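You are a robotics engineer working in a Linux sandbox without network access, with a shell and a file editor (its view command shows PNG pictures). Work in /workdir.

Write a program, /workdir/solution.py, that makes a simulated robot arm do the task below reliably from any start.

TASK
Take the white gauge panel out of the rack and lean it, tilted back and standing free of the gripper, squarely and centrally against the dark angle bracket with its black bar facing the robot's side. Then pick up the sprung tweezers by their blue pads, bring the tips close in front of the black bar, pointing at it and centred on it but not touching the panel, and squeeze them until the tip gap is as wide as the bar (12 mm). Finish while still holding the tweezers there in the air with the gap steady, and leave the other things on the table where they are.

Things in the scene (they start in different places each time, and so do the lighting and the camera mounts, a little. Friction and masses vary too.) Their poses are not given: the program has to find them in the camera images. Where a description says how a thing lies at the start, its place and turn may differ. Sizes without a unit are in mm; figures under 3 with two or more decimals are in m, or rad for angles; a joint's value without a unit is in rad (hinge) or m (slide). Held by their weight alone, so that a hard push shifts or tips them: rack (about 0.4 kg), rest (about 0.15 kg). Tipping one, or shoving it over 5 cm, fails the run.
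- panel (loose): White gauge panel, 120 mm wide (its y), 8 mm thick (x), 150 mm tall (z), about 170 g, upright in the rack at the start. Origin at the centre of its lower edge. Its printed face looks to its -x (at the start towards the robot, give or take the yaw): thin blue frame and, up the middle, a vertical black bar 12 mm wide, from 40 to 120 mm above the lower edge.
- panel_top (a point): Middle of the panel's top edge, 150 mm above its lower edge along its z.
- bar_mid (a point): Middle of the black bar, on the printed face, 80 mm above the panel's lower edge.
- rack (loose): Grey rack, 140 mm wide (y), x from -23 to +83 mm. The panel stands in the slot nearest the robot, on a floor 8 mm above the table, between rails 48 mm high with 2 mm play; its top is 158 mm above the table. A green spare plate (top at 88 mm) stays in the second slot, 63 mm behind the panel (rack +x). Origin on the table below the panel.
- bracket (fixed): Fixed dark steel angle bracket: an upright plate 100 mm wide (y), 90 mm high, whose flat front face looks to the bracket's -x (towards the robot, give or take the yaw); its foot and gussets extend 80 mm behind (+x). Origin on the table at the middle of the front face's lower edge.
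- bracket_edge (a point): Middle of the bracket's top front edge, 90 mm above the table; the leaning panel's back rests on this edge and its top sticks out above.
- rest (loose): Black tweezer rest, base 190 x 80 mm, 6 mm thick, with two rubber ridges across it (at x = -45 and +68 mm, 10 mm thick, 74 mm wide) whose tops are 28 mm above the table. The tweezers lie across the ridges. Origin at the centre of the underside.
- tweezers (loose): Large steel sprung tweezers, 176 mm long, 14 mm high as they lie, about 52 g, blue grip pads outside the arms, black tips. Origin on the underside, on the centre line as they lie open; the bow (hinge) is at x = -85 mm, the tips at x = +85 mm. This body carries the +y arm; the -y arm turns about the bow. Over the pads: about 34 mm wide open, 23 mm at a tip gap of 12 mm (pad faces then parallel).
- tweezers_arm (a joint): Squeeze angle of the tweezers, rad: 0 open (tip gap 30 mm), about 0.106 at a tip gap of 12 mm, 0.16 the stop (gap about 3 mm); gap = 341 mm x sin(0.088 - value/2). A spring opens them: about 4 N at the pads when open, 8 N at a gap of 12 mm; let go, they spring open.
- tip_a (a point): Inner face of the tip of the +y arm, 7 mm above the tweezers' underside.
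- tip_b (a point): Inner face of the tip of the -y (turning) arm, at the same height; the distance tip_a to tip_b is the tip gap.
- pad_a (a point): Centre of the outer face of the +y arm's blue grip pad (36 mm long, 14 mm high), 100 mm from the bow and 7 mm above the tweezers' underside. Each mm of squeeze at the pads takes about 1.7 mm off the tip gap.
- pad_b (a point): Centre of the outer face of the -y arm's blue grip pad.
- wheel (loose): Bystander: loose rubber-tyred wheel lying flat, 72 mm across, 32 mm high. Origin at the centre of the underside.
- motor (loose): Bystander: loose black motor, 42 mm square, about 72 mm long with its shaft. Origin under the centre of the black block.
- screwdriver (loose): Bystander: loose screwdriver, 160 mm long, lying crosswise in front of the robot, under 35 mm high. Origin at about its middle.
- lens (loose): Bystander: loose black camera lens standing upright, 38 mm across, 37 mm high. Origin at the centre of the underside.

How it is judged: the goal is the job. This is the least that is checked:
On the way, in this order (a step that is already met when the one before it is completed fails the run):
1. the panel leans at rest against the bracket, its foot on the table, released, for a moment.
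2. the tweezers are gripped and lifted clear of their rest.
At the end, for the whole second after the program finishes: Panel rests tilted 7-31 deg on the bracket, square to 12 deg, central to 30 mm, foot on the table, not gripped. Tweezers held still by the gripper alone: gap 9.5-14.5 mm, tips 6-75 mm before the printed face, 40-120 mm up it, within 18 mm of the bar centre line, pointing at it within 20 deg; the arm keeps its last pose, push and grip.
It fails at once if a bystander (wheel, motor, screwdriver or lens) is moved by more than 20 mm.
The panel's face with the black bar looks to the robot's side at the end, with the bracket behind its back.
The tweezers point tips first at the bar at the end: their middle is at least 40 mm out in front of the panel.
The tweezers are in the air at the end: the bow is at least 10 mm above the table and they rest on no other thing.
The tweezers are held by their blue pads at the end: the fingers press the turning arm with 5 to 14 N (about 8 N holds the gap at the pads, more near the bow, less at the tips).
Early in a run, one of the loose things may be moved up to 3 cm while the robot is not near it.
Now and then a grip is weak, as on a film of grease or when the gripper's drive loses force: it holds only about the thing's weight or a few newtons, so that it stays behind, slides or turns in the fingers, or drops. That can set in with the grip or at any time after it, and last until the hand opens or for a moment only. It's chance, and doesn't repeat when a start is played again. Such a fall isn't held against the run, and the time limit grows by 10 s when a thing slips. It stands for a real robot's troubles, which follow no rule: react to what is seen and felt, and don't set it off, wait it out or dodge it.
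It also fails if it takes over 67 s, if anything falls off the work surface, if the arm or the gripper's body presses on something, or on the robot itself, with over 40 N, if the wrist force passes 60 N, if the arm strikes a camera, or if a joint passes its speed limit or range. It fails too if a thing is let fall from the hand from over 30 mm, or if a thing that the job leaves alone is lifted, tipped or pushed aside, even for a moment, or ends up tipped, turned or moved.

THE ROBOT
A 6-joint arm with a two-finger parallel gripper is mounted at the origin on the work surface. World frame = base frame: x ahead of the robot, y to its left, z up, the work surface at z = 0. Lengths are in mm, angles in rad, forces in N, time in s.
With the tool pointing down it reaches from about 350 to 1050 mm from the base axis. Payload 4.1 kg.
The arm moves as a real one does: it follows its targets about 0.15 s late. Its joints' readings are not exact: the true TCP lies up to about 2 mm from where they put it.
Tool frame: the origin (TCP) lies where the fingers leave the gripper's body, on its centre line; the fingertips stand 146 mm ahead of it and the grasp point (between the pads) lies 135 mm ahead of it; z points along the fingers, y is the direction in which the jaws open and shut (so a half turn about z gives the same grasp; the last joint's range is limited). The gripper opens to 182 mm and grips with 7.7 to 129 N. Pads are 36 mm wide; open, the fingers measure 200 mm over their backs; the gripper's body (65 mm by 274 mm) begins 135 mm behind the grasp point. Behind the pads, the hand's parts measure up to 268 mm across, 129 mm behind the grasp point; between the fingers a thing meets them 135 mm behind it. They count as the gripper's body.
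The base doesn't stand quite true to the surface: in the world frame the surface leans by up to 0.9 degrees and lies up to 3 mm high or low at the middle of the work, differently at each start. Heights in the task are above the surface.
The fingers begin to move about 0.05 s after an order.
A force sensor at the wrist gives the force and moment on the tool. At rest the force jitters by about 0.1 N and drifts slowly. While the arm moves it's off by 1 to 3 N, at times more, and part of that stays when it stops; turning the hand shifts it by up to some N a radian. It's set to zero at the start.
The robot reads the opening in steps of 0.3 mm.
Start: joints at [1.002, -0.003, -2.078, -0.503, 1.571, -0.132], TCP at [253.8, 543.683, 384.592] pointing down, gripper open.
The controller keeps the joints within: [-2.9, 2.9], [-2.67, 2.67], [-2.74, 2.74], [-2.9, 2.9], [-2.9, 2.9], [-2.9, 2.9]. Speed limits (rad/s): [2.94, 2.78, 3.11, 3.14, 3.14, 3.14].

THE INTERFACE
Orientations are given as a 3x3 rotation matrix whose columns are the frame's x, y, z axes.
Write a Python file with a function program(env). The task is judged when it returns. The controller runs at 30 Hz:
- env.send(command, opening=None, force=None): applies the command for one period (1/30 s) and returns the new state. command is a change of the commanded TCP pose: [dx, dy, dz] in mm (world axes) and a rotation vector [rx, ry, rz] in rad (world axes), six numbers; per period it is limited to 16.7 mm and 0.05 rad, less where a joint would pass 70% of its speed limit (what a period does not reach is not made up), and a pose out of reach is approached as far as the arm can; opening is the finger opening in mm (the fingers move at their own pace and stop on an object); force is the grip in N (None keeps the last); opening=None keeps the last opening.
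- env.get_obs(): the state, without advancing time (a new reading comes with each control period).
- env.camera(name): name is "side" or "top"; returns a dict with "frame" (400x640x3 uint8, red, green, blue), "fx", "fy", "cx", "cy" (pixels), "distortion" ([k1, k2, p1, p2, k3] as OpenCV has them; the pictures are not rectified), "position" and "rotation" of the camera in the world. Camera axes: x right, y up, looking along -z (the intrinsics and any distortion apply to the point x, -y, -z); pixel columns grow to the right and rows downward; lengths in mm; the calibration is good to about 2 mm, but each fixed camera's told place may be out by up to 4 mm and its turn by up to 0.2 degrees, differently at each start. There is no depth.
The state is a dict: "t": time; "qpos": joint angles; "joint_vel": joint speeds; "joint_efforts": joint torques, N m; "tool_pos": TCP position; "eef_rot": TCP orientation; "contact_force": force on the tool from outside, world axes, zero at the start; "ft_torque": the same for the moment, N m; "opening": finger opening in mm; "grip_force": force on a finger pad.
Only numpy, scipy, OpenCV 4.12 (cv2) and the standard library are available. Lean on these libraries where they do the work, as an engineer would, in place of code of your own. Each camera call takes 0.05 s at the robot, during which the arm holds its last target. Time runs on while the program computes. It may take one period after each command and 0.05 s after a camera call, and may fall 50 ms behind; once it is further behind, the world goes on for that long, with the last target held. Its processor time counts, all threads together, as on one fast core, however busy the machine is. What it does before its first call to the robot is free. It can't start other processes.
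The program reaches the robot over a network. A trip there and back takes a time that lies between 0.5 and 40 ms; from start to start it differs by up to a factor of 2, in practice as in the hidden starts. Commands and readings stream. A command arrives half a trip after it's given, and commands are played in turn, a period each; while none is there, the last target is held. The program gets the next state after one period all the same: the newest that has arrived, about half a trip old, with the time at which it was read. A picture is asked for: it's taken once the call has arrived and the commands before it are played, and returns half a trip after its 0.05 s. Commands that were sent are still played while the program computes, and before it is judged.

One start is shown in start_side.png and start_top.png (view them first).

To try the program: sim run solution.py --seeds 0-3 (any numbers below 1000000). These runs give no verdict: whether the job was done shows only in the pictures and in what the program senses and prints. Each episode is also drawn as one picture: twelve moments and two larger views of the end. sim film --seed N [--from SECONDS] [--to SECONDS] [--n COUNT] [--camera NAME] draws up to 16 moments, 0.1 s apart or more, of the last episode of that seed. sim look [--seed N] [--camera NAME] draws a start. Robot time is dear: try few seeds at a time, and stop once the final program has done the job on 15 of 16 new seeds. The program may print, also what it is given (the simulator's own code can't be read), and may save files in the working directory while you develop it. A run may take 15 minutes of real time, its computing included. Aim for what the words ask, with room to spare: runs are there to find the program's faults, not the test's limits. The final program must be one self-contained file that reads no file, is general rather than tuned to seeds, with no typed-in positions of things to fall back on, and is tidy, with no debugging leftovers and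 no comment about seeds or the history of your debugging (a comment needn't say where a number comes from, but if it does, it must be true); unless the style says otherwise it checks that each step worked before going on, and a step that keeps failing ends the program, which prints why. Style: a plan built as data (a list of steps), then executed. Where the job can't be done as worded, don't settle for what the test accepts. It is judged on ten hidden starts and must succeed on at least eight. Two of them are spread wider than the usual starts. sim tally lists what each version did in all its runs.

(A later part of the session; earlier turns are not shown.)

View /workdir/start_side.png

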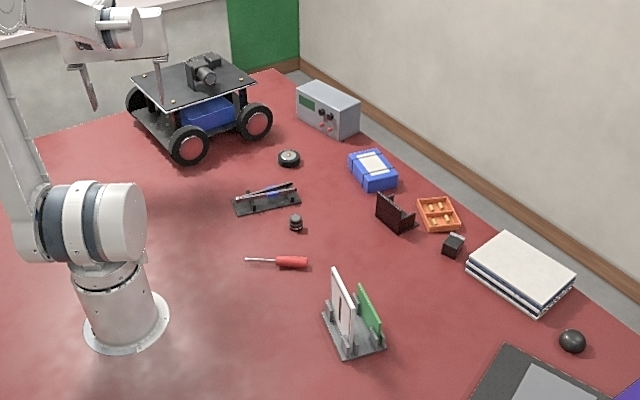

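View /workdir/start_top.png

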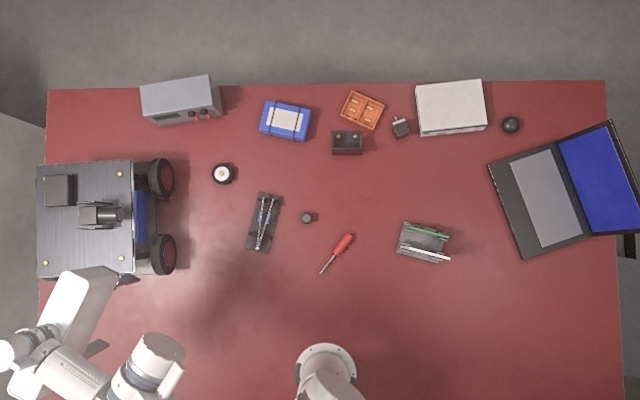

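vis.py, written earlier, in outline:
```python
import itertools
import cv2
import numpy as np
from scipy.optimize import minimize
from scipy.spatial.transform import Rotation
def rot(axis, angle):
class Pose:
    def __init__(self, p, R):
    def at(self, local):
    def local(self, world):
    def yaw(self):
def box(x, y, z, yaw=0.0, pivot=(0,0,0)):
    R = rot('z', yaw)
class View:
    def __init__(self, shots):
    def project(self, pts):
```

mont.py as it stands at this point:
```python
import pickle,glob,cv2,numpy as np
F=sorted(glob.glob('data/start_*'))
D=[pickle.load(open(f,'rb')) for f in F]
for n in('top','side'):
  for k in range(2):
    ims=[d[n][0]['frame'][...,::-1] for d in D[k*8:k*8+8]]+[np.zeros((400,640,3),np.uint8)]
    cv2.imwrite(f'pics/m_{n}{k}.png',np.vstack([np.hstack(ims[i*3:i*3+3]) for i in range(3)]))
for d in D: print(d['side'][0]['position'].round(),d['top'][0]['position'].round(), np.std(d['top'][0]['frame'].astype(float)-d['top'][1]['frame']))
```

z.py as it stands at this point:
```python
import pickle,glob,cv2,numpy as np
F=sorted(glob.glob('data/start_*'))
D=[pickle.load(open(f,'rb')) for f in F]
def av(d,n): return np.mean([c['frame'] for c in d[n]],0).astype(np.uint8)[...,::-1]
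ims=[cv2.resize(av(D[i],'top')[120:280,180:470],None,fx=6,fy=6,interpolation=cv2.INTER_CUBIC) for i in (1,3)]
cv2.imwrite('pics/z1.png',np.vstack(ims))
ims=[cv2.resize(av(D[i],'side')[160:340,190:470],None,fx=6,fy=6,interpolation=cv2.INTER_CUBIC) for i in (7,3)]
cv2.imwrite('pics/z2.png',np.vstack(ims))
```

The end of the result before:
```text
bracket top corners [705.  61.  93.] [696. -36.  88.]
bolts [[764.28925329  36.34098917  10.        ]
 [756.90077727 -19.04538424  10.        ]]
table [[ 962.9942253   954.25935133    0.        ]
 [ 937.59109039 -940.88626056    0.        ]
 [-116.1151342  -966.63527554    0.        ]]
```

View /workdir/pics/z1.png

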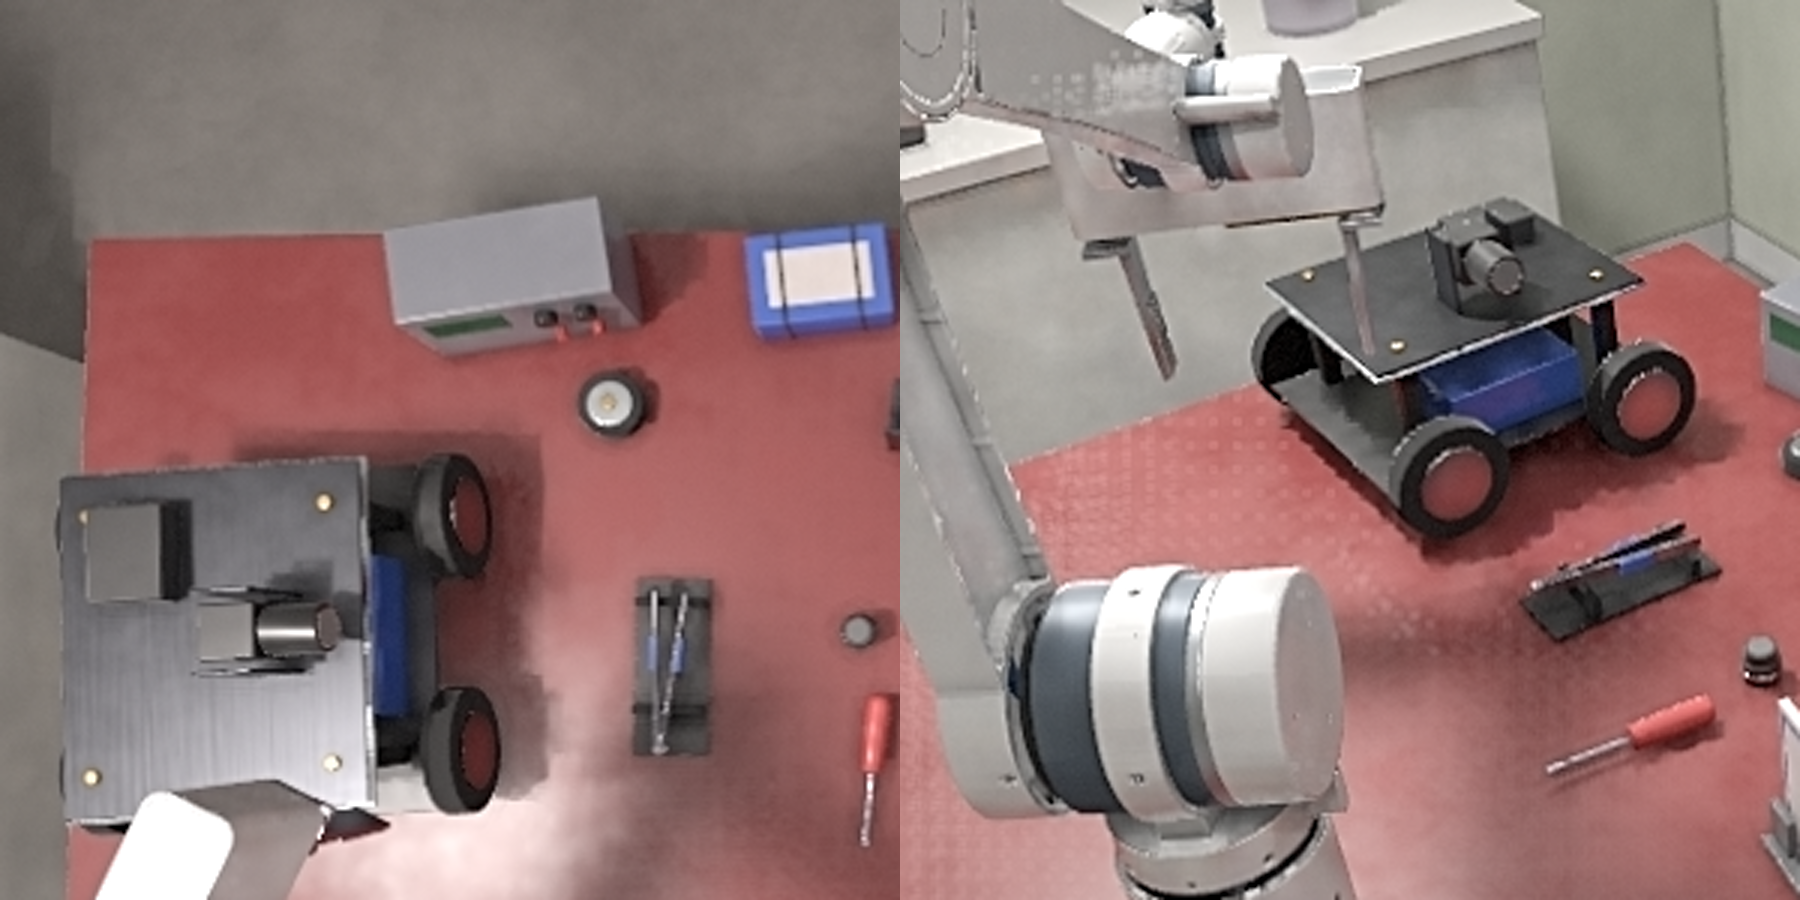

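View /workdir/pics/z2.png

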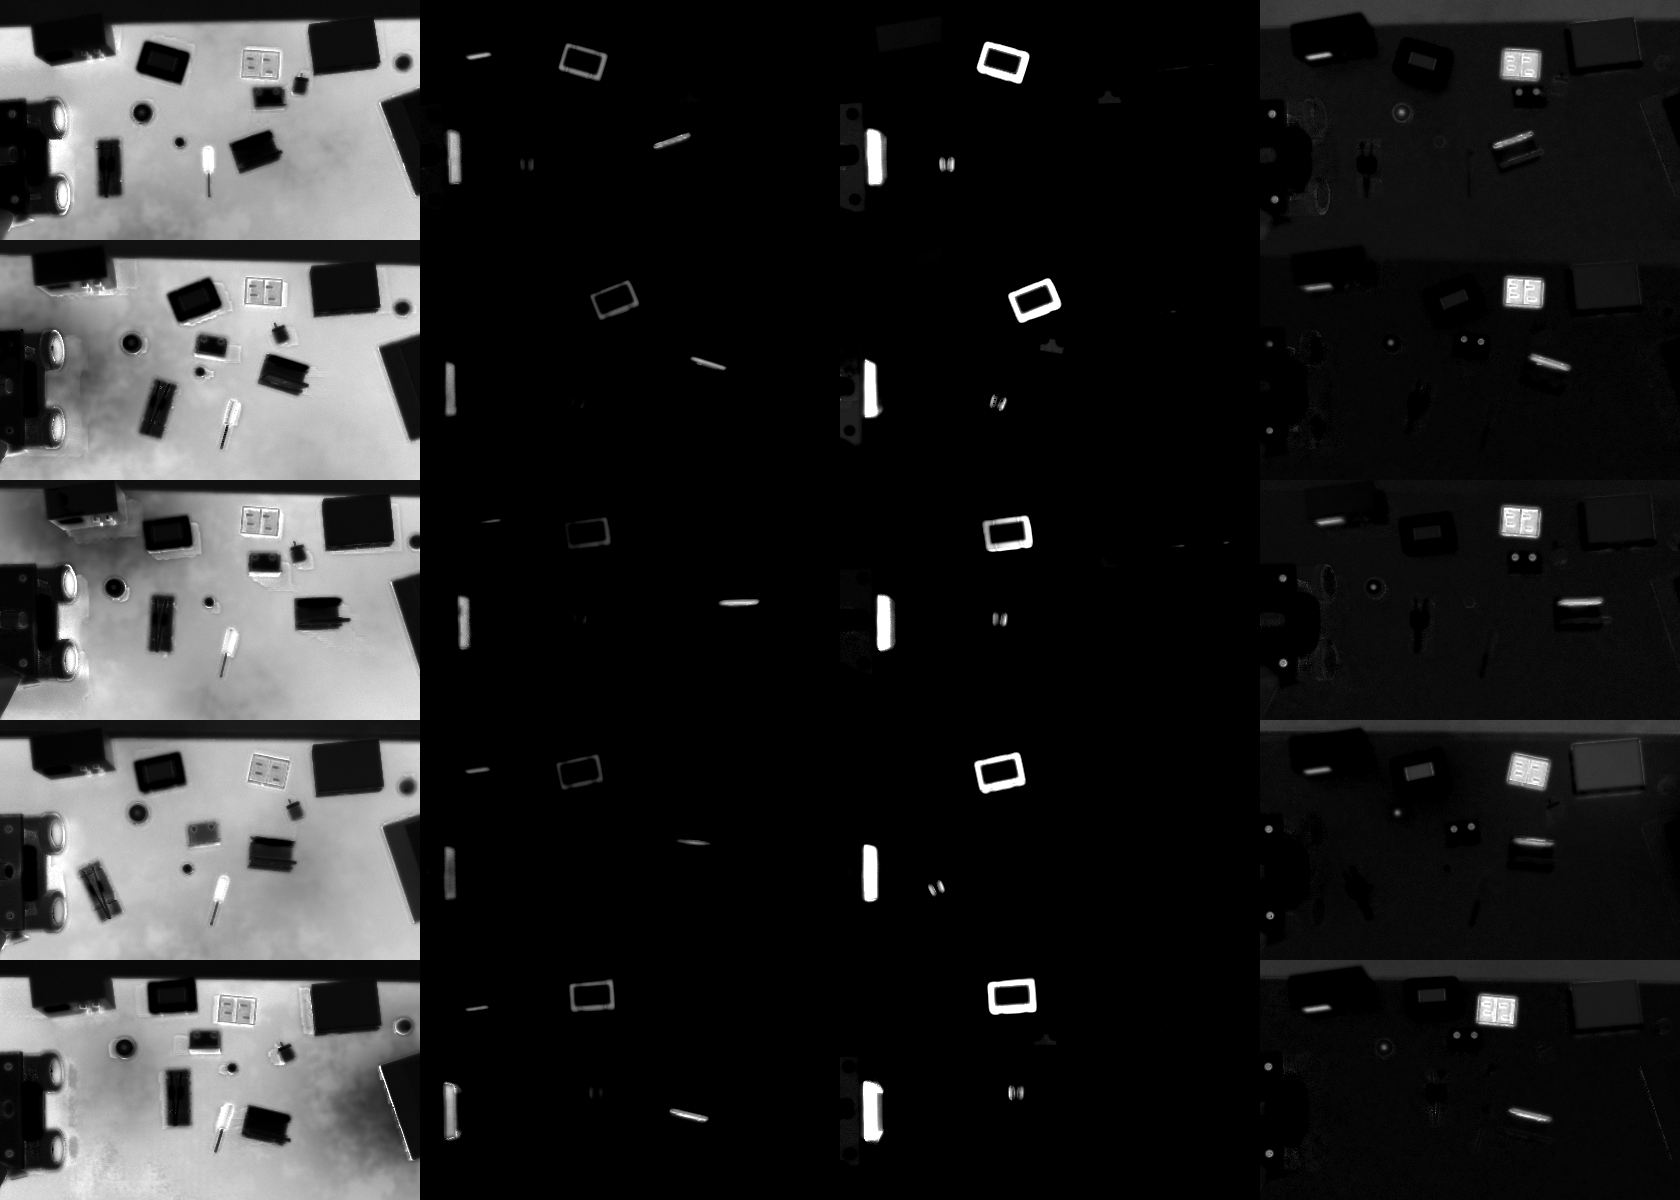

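```bash
cd /workdir; cat >> vis.py <<'E'
    def prep(self):
        img = np.sqrt(self.rgb + 4.0)
        img *= 10.0 / np.median(img[150:350,150:450])
        gx = cv2.Scharr(img, -1, 1, 0, scale=1 / 32); gy = cv2.Scharr(img, -1, 0, 1, scale=1 / 32)
        self.grad = (gx, gy)
        return self

PANEL = [box((-4, 4), (-60, 60), (0, 150))]
BAR = [box((-4.2, -4.1), (-6, 6), (40, 120))]
def rackm(g=58,gt=6,ri=35,ro=66,rt=6):
    m=[box((-23, 83), (-70, 70), (0, 8)), box((63-gt/2, 63+gt/2), (-g, g), (8, 88))]
    for x in(0,63):
        for s in(-1,1):
            for t in(-1,1):
                m.append(box(sorted((x+s*5,x+s*(5+rt))),sorted((t*ri,t*ro)),(8,48)))
    return m+[box((-4, 4), (-60, 60), (8, 158))]
def brm(t=6,gl=55,gh=50,gt=5,f=6):
    return [box((0, t), (-50, 50), (0, 90)), box((t, 80), (-50, 50), (0, f)), box((t, gl), (50-gt, 50), (f, gh)), box((t, gl), (-50, gt-50), (f, gh))]
def twm(a=0.088,t=3,pw=17):
    m=[]
    for s in(-1,1):
        m.append(box((0,171),sorted((0,s*t)),(0,14),s*a,np.array([-85,0,0])))
        m.append(box((82,118),sorted((s*t,s*8.2)),(0,14),s*a,np.array([-85,0,0])))
    return m
REST=[box((-95,95),(-40,40),(0,6)),box((-50,-40),(-37,37),(6,28)),box((63,73),(-37,37),(6,28))]

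def edges(model, step=5.0):
    P,T,N1,N2=[],[],[],[]
    for pose, half in model:
        for a in range(3):
            b,c=(a+1)%3,(a+2)%3
            n=int(2*half[a]/step)
            if n<2: continue
            for sb,sc in itertools.product((-1,1),repeat=2):
                q=np.zeros((n,3));q[:,a]=(np.arange(n)+.5)/n*2-1;q[:,b]=sb;q[:,c]=sc
                P.append(pose.at(q*half));T.append(np.tile(pose.R[:,a],(n,1)))
    return np.vstack(P),np.vstack(T)

def hidden(pts, eye, model):
    out=np.zeros(len(pts),bool)
    for pose,half in model:
        o=pose.local(pts);d=pose.local(eye)-o
        d/=np.linalg.norm(d,axis=1,keepdims=True);d[abs(d)<1e-9]=1e-9
        h=np.maximum(half-0.05,0.01)
        t1,t2=(-h-o)/d,(h-o)/d
        near=np.minimum(t1,t2).max(1);far=np.maximum(t1,t2).min(1)
        out|=(far>near)&(far>0)
    return out

def outline(view,model,pose):
    P,T=edges(model)
    k=~hidden(P,pose.local(view.eye),model)
    P,T=P[k],T[k]
    t=view.project(pose.at(P+T))-view.project(pose.at(P))
    w=np.linalg.norm(t,axis=1)
    return P,np.c_[-t[:,1],t[:,0]]/w[:,None],w/w.sum()

def score(view,px,n,w):
    m=px.astype(np.float32).reshape(-1,len(w),2)
    gx,gy=(cv2.remap(g,m,None,cv2.INTER_CUBIC) for g in view.grad)
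    g=np.linalg.norm(gx*n[:,:1]+gy*n[:,1:],axis=-1)
    return (g/(g+1.0))@w

def fit(view,model,pose,span=(10,10,.12),n=7):
    for it in range(2):
        P,N,w=outline(view,model,pose)
        def mv(d): return Pose(pose.p+[d[0],d[1],0],rot('z',d[2])@pose.R)
        px=view.project(pose.at(P))
        sc=np.array([1,1,.015])
        J=np.array([view.project(mv(e*sc).at(P))-px for e in np.eye(3)])
        f=lambda d:-score(view,px+np.tensordot(d,J,1),N,w)
        d=np.zeros(3)
        if it==0:
            G=np.array(list(itertools.product(*[np.linspace(-s,s,n) for s in span/sc])))
            d=G[f(G).argmin()]
        r=minimize(lambda d:f(d)[0],d,method='Nelder-Mead',options=dict(initial_simplex=d+np.vstack([np.zeros(3),np.eye(3)*1.5]),xatol=.1,fatol=1e-3))
        pose=mv(r.x*sc)
    return pose,-r.fun

def blobs(mask,wt):
    n,lab,st,_=cv2.connectedComponentsWithStats(mask.astype(np.uint8))
    for i in range(1,n):
        x,y,w,h,a=st[i]
        if a>600: continue
        r,c=np.nonzero(lab[y:y+h,x:x+w]==i)
        yield np.c_[c+x,r+y],wt[r+y,c+x]
def shape(v,px,w,z):
    q=v.on_plane(px,z);m=np.average(q,0,w)
    e,V=np.linalg.eigh(np.cov(q[:,:2].T,aweights=w,bias=True))
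    return m,np.sqrt(12*np.maximum(e,0))[::-1],np.arctan2(V[1,1],V[0,1])
def draw(v,items,c,S=6,r=45):
    u=np.round(v.project(c)).astype(int)
    im=cv2.copyMakeBorder(np.clip(v.rgb[...,::-1]*130/np.median(v.rgb[150:350,150:450,0]),0,255).astype(np.uint8),r,r,r,r,0)[u[1]:u[1]+2*r,u[0]:u[0]+2*r]
    im=cv2.resize(im,None,fx=S,fy=S,interpolation=cv2.INTER_CUBIC)
    for m,p in items:
        for q in v.project(p.at(outline(v,m,p)[0])):
            cv2.circle(im,tuple(np.round((q-u+r+.5)*S-.5).astype(int)),1,(0,255,255),-1)
    return im
E
cat > t2.py <<'E'
from vis import *
import pickle,glob,time
np.set_printoptions(precision=1,suppress=True,linewidth=200)
D=[pickle.load(open(f,'rb')) for f in sorted(glob.glob('data/start_*'))]
R={};pics=[]
for i,d in enumerate(D):
    t0=time.process_time()
    t,s=View(d['top']).prep(),View(d['side']).prep()
    r,g,b=cv2.split(t.rgb);S=r+g+b+30
    G=(g-np.maximum(r,b))/S;B=(b-np.maximum(r,g))/S;Y=(np.minimum(r,g)-b)/S
    gs=[shape(t,p,w,75) for p,w in blobs(G>.02,G) if len(p)>15]
    gs=[x for x in gs if 90<x[1][0]<150 and x[1][1]<30]
    bs=[shape(t,p,w,40) for p,w in blobs(cv2.dilate((B>.04).astype(np.uint8),np.ones((5,5))),np.maximum(B-.03,1e-6))]
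    bs=[x for x in bs if 25<x[1][0]<60]
    ys=[shape(t,p,w,10) for p,w in blobs(Y>.03,Y) if len(p)>3]
    ys=[x[0] for x in ys if x[1][0]<30]
    prs=[(a,b) for a in ys for b in ys if 48<np.linalg.norm(a-b)<64 and a[1]-b[1]>35]
    print(i,len(gs),[x[1] for x in bs],len(prs))
    yaw=(gs[0][2])%np.pi-np.pi/2;Rz=rot('z',yaw)
    rack=Pose(gs[0][0]*[1,1,0]-Rz@[63,0,0],Rz)
    a,b=prs[0];Rz=rot('z',np.arctan2(-(a-b)[0],(a-b)[1]))
    br=Pose((a+b)/2*[1,1,0]-Rz@[60,0,0],Rz)
    c=bs[0][0]*[1,1,0]
    def sc(p):
        P,N,w=outline(t,REST,p);return score(t,t.project(p.at(P)),N,w)[0]
    rest=max((Pose(c-rot('z',y)@[15,0,0],rot('z',y)) for y in np.arange(-.8,.8,.05)),key=sc)
    row=[]
    for name,m,p in(('rack',rackm(),rack),('br',brm(),br),('rest',REST,rest),('tw',twm(),None)):
        if p is None: p=Pose(pt.p+[0,0,28],pt.R)
        pt,st=fit(t,m,p);ps,ss=fit(s,m,pt,span=(14,14,.05),n=9)
        R[i,name]=(pt,ps)
        print('  ',name,pt.p,'%.1f'%np.degrees(pt.yaw),'seed',pt.local(p.p)[:2],'side-top',(ps.p-pt.p)[:2],'%.1f  %.2f %.2f'%(np.degrees(ps.yaw-pt.yaw),st,ss), pt.local(c)[:2] if name in('rest','tw') else '')
        row+=[np.vstack([draw(t,[(m,pt)],pt.at([20,0,40]),6,40),draw(s,[(m,ps)],pt.at([20,0,50]),5,48)])]
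    pics.append(np.hstack(row))
    print(time.process_time()-t0)
cv2.imwrite('pics/z1.png',np.vstack([pics[3],pics[6]]))
pickle.dump(R,open('data/fits.pkl','wb'))
E
python3 t2.py
```

View /workdir/pics/z1.png

```text
0 1 [array([53.5, 31.3])] 1
   rack [ 484.4 -119.8    0. ] 18.7 seed [-1.1  2.8] side-top [ -0.1 -14.2] -0.3  0.57 0.59 
   br [ 646.5 -158.2    0. ] 1.1 seed [1.8 0.9] side-top [ -1.2 -16.8] 0.2  0.46 0.60 
   rest [470.3 362.    0. ] 1.7 seed [-6.7 -2.6] side-top [  1.1 -11.5] -0.4  0.47 0.62 [ 8.3 -3. ]
   tw [462.2 364.7  28. ] -0.1 seed [ 8.1 -2.7] side-top [  5.8 -10.8] -0.8  0.67 0.64 [16.5 -5.4]
1.0441468529999998
1 1 [array([52.8, 29.8])] 1
   rack [ 381.7 -331.6    0. ] -19.7 seed [-2.6  1.8] side-top [-6.7 -3. ] -0.0  0.62 0.55 
   br [544.7  40.6   0. ] -11.1 seed [1.3 0.9] side-top [-3.8  1.1] -2.2  0.49 0.62 
   rest [499.8 274.9   0. ] -19.6 seed [ 2.2 -4.2] side-top [-2.   3.9] -1.1  0.46 0.59 [17.2 -5.1]
   tw [503.1 278.7  28. ] -22.5 seed [-1.6 -4.7] side-top [-5.1 -6.2] 1.9  0.67 0.66 [15.9 -9. ]
0.9846949890000003
2 1 [array([30.7,  1.9]), array([28.5,  9.3]), array([46.9,  0.3]), array([34.4, 10.9])] 1
   rack [ 546.8 -208.9    0. ] -16.3 seed [-4.5  2.7] side-top [-2.7  1.8] -0.1  0.62 0.56 
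   br [623.2  24.4   0. ] -7.7 seed [ 0.4 -5. ] side-top [0.3 6.5] -1.3  0.56 0.60 
   rest [561.6 748.1   0. ] 45.8 seed [-14.7   1.1] side-top [-2.5 11. ] 2.8  0.35 0.30 [0.3 0.4]
   tw [559.5 760.4  28. ] 54.6 seed [-8.9 -8.9] side-top [-17.6  13.7] 6.3  0.44 0.32 [-8.5 -8.5]
0.9921071290000003
3 1 [array([51.2, 31.6]), array([37. ,  5.3])] 1
   rack [ 397.3 -151.6    0. ] -8.9 seed [ 1.  -2.4] side-top [-0.4 -3.8] -1.5  0.62 0.56 
   br [700.1  15.2   0. ] -6.4 seed [0.9 1.8] side-top [0.7 2.4] -1.9  0.52 0.63 
   rest [474.2 300.1   0. ] -1.6 seed [-4.9 -4.3] side-top [0.9 7.7] 0.6  0.50 0.60 [10.  -6.1]
   tw [474.  303.7  28. ] -5.1 seed [ 0.5 -3.5] side-top [-2.6 -0.3] 1.1  0.62 0.66 [10.9 -9. ]
1.0668360539999995
4 1 [array([54.1, 28.2])] 1
   rack [ 527.8 -298.8    0. ] 3.9 seed [-4.1  5.1] side-top [-4.8 -3.2] -0.5  0.59 0.55 
   br [ 676.3 -122.1    0. ] 0.3 seed [2.9 0.2] side-top [-3.4 -3.4] -0.5  0.56 0.62 
   rest [515.  207.9   0. ] -1.2 seed [-5.  -5.9] side-top [-5.2 -3.6] 1.2  0.50 0.64 [10.  -4.8]
   tw [506.9 211.2  28. ] -3.1 seed [ 8.3 -2.9] side-top [ -5.7 -10.4] 0.9  0.68 0.71 [18.5 -7.4]
1.0059331579999995
5 1 [array([53.2, 31.5])] 1
   rack [ 610.8 -262.4    0. ] -17.6 seed [-7.5  2.2] side-top [1.3 4.3] 0.7  0.56 0.56 
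   br [643.2  98.1   0. ] 0.3 seed [0.4 1.3] side-top [-0.3  3.3] -1.9  0.50 0.53 
   rest [421.8 238.8   0. ] -13.3 seed [2.5 3.1] side-top [-2.6  7. ] 0.2  0.43 0.52 [17.5  3.6]
   tw [421.3 248.7  28. ] -12.6 seed [ 2.7 -9.6] side-top [ 2.9 -4. ] 0.1  0.67 0.59 [20.2 -6.2]
1.0023227639999996
6 0 [array([56.2, 27.3])] 1
Traceback (most recent call last):
  File "/workdir/t2.py", line 19, in <module>
    yaw=(gs[0][2])%np.pi-np.pi/2;Rz=rot('z',yaw)
         ~~^^^
IndexError: list index out of range
```

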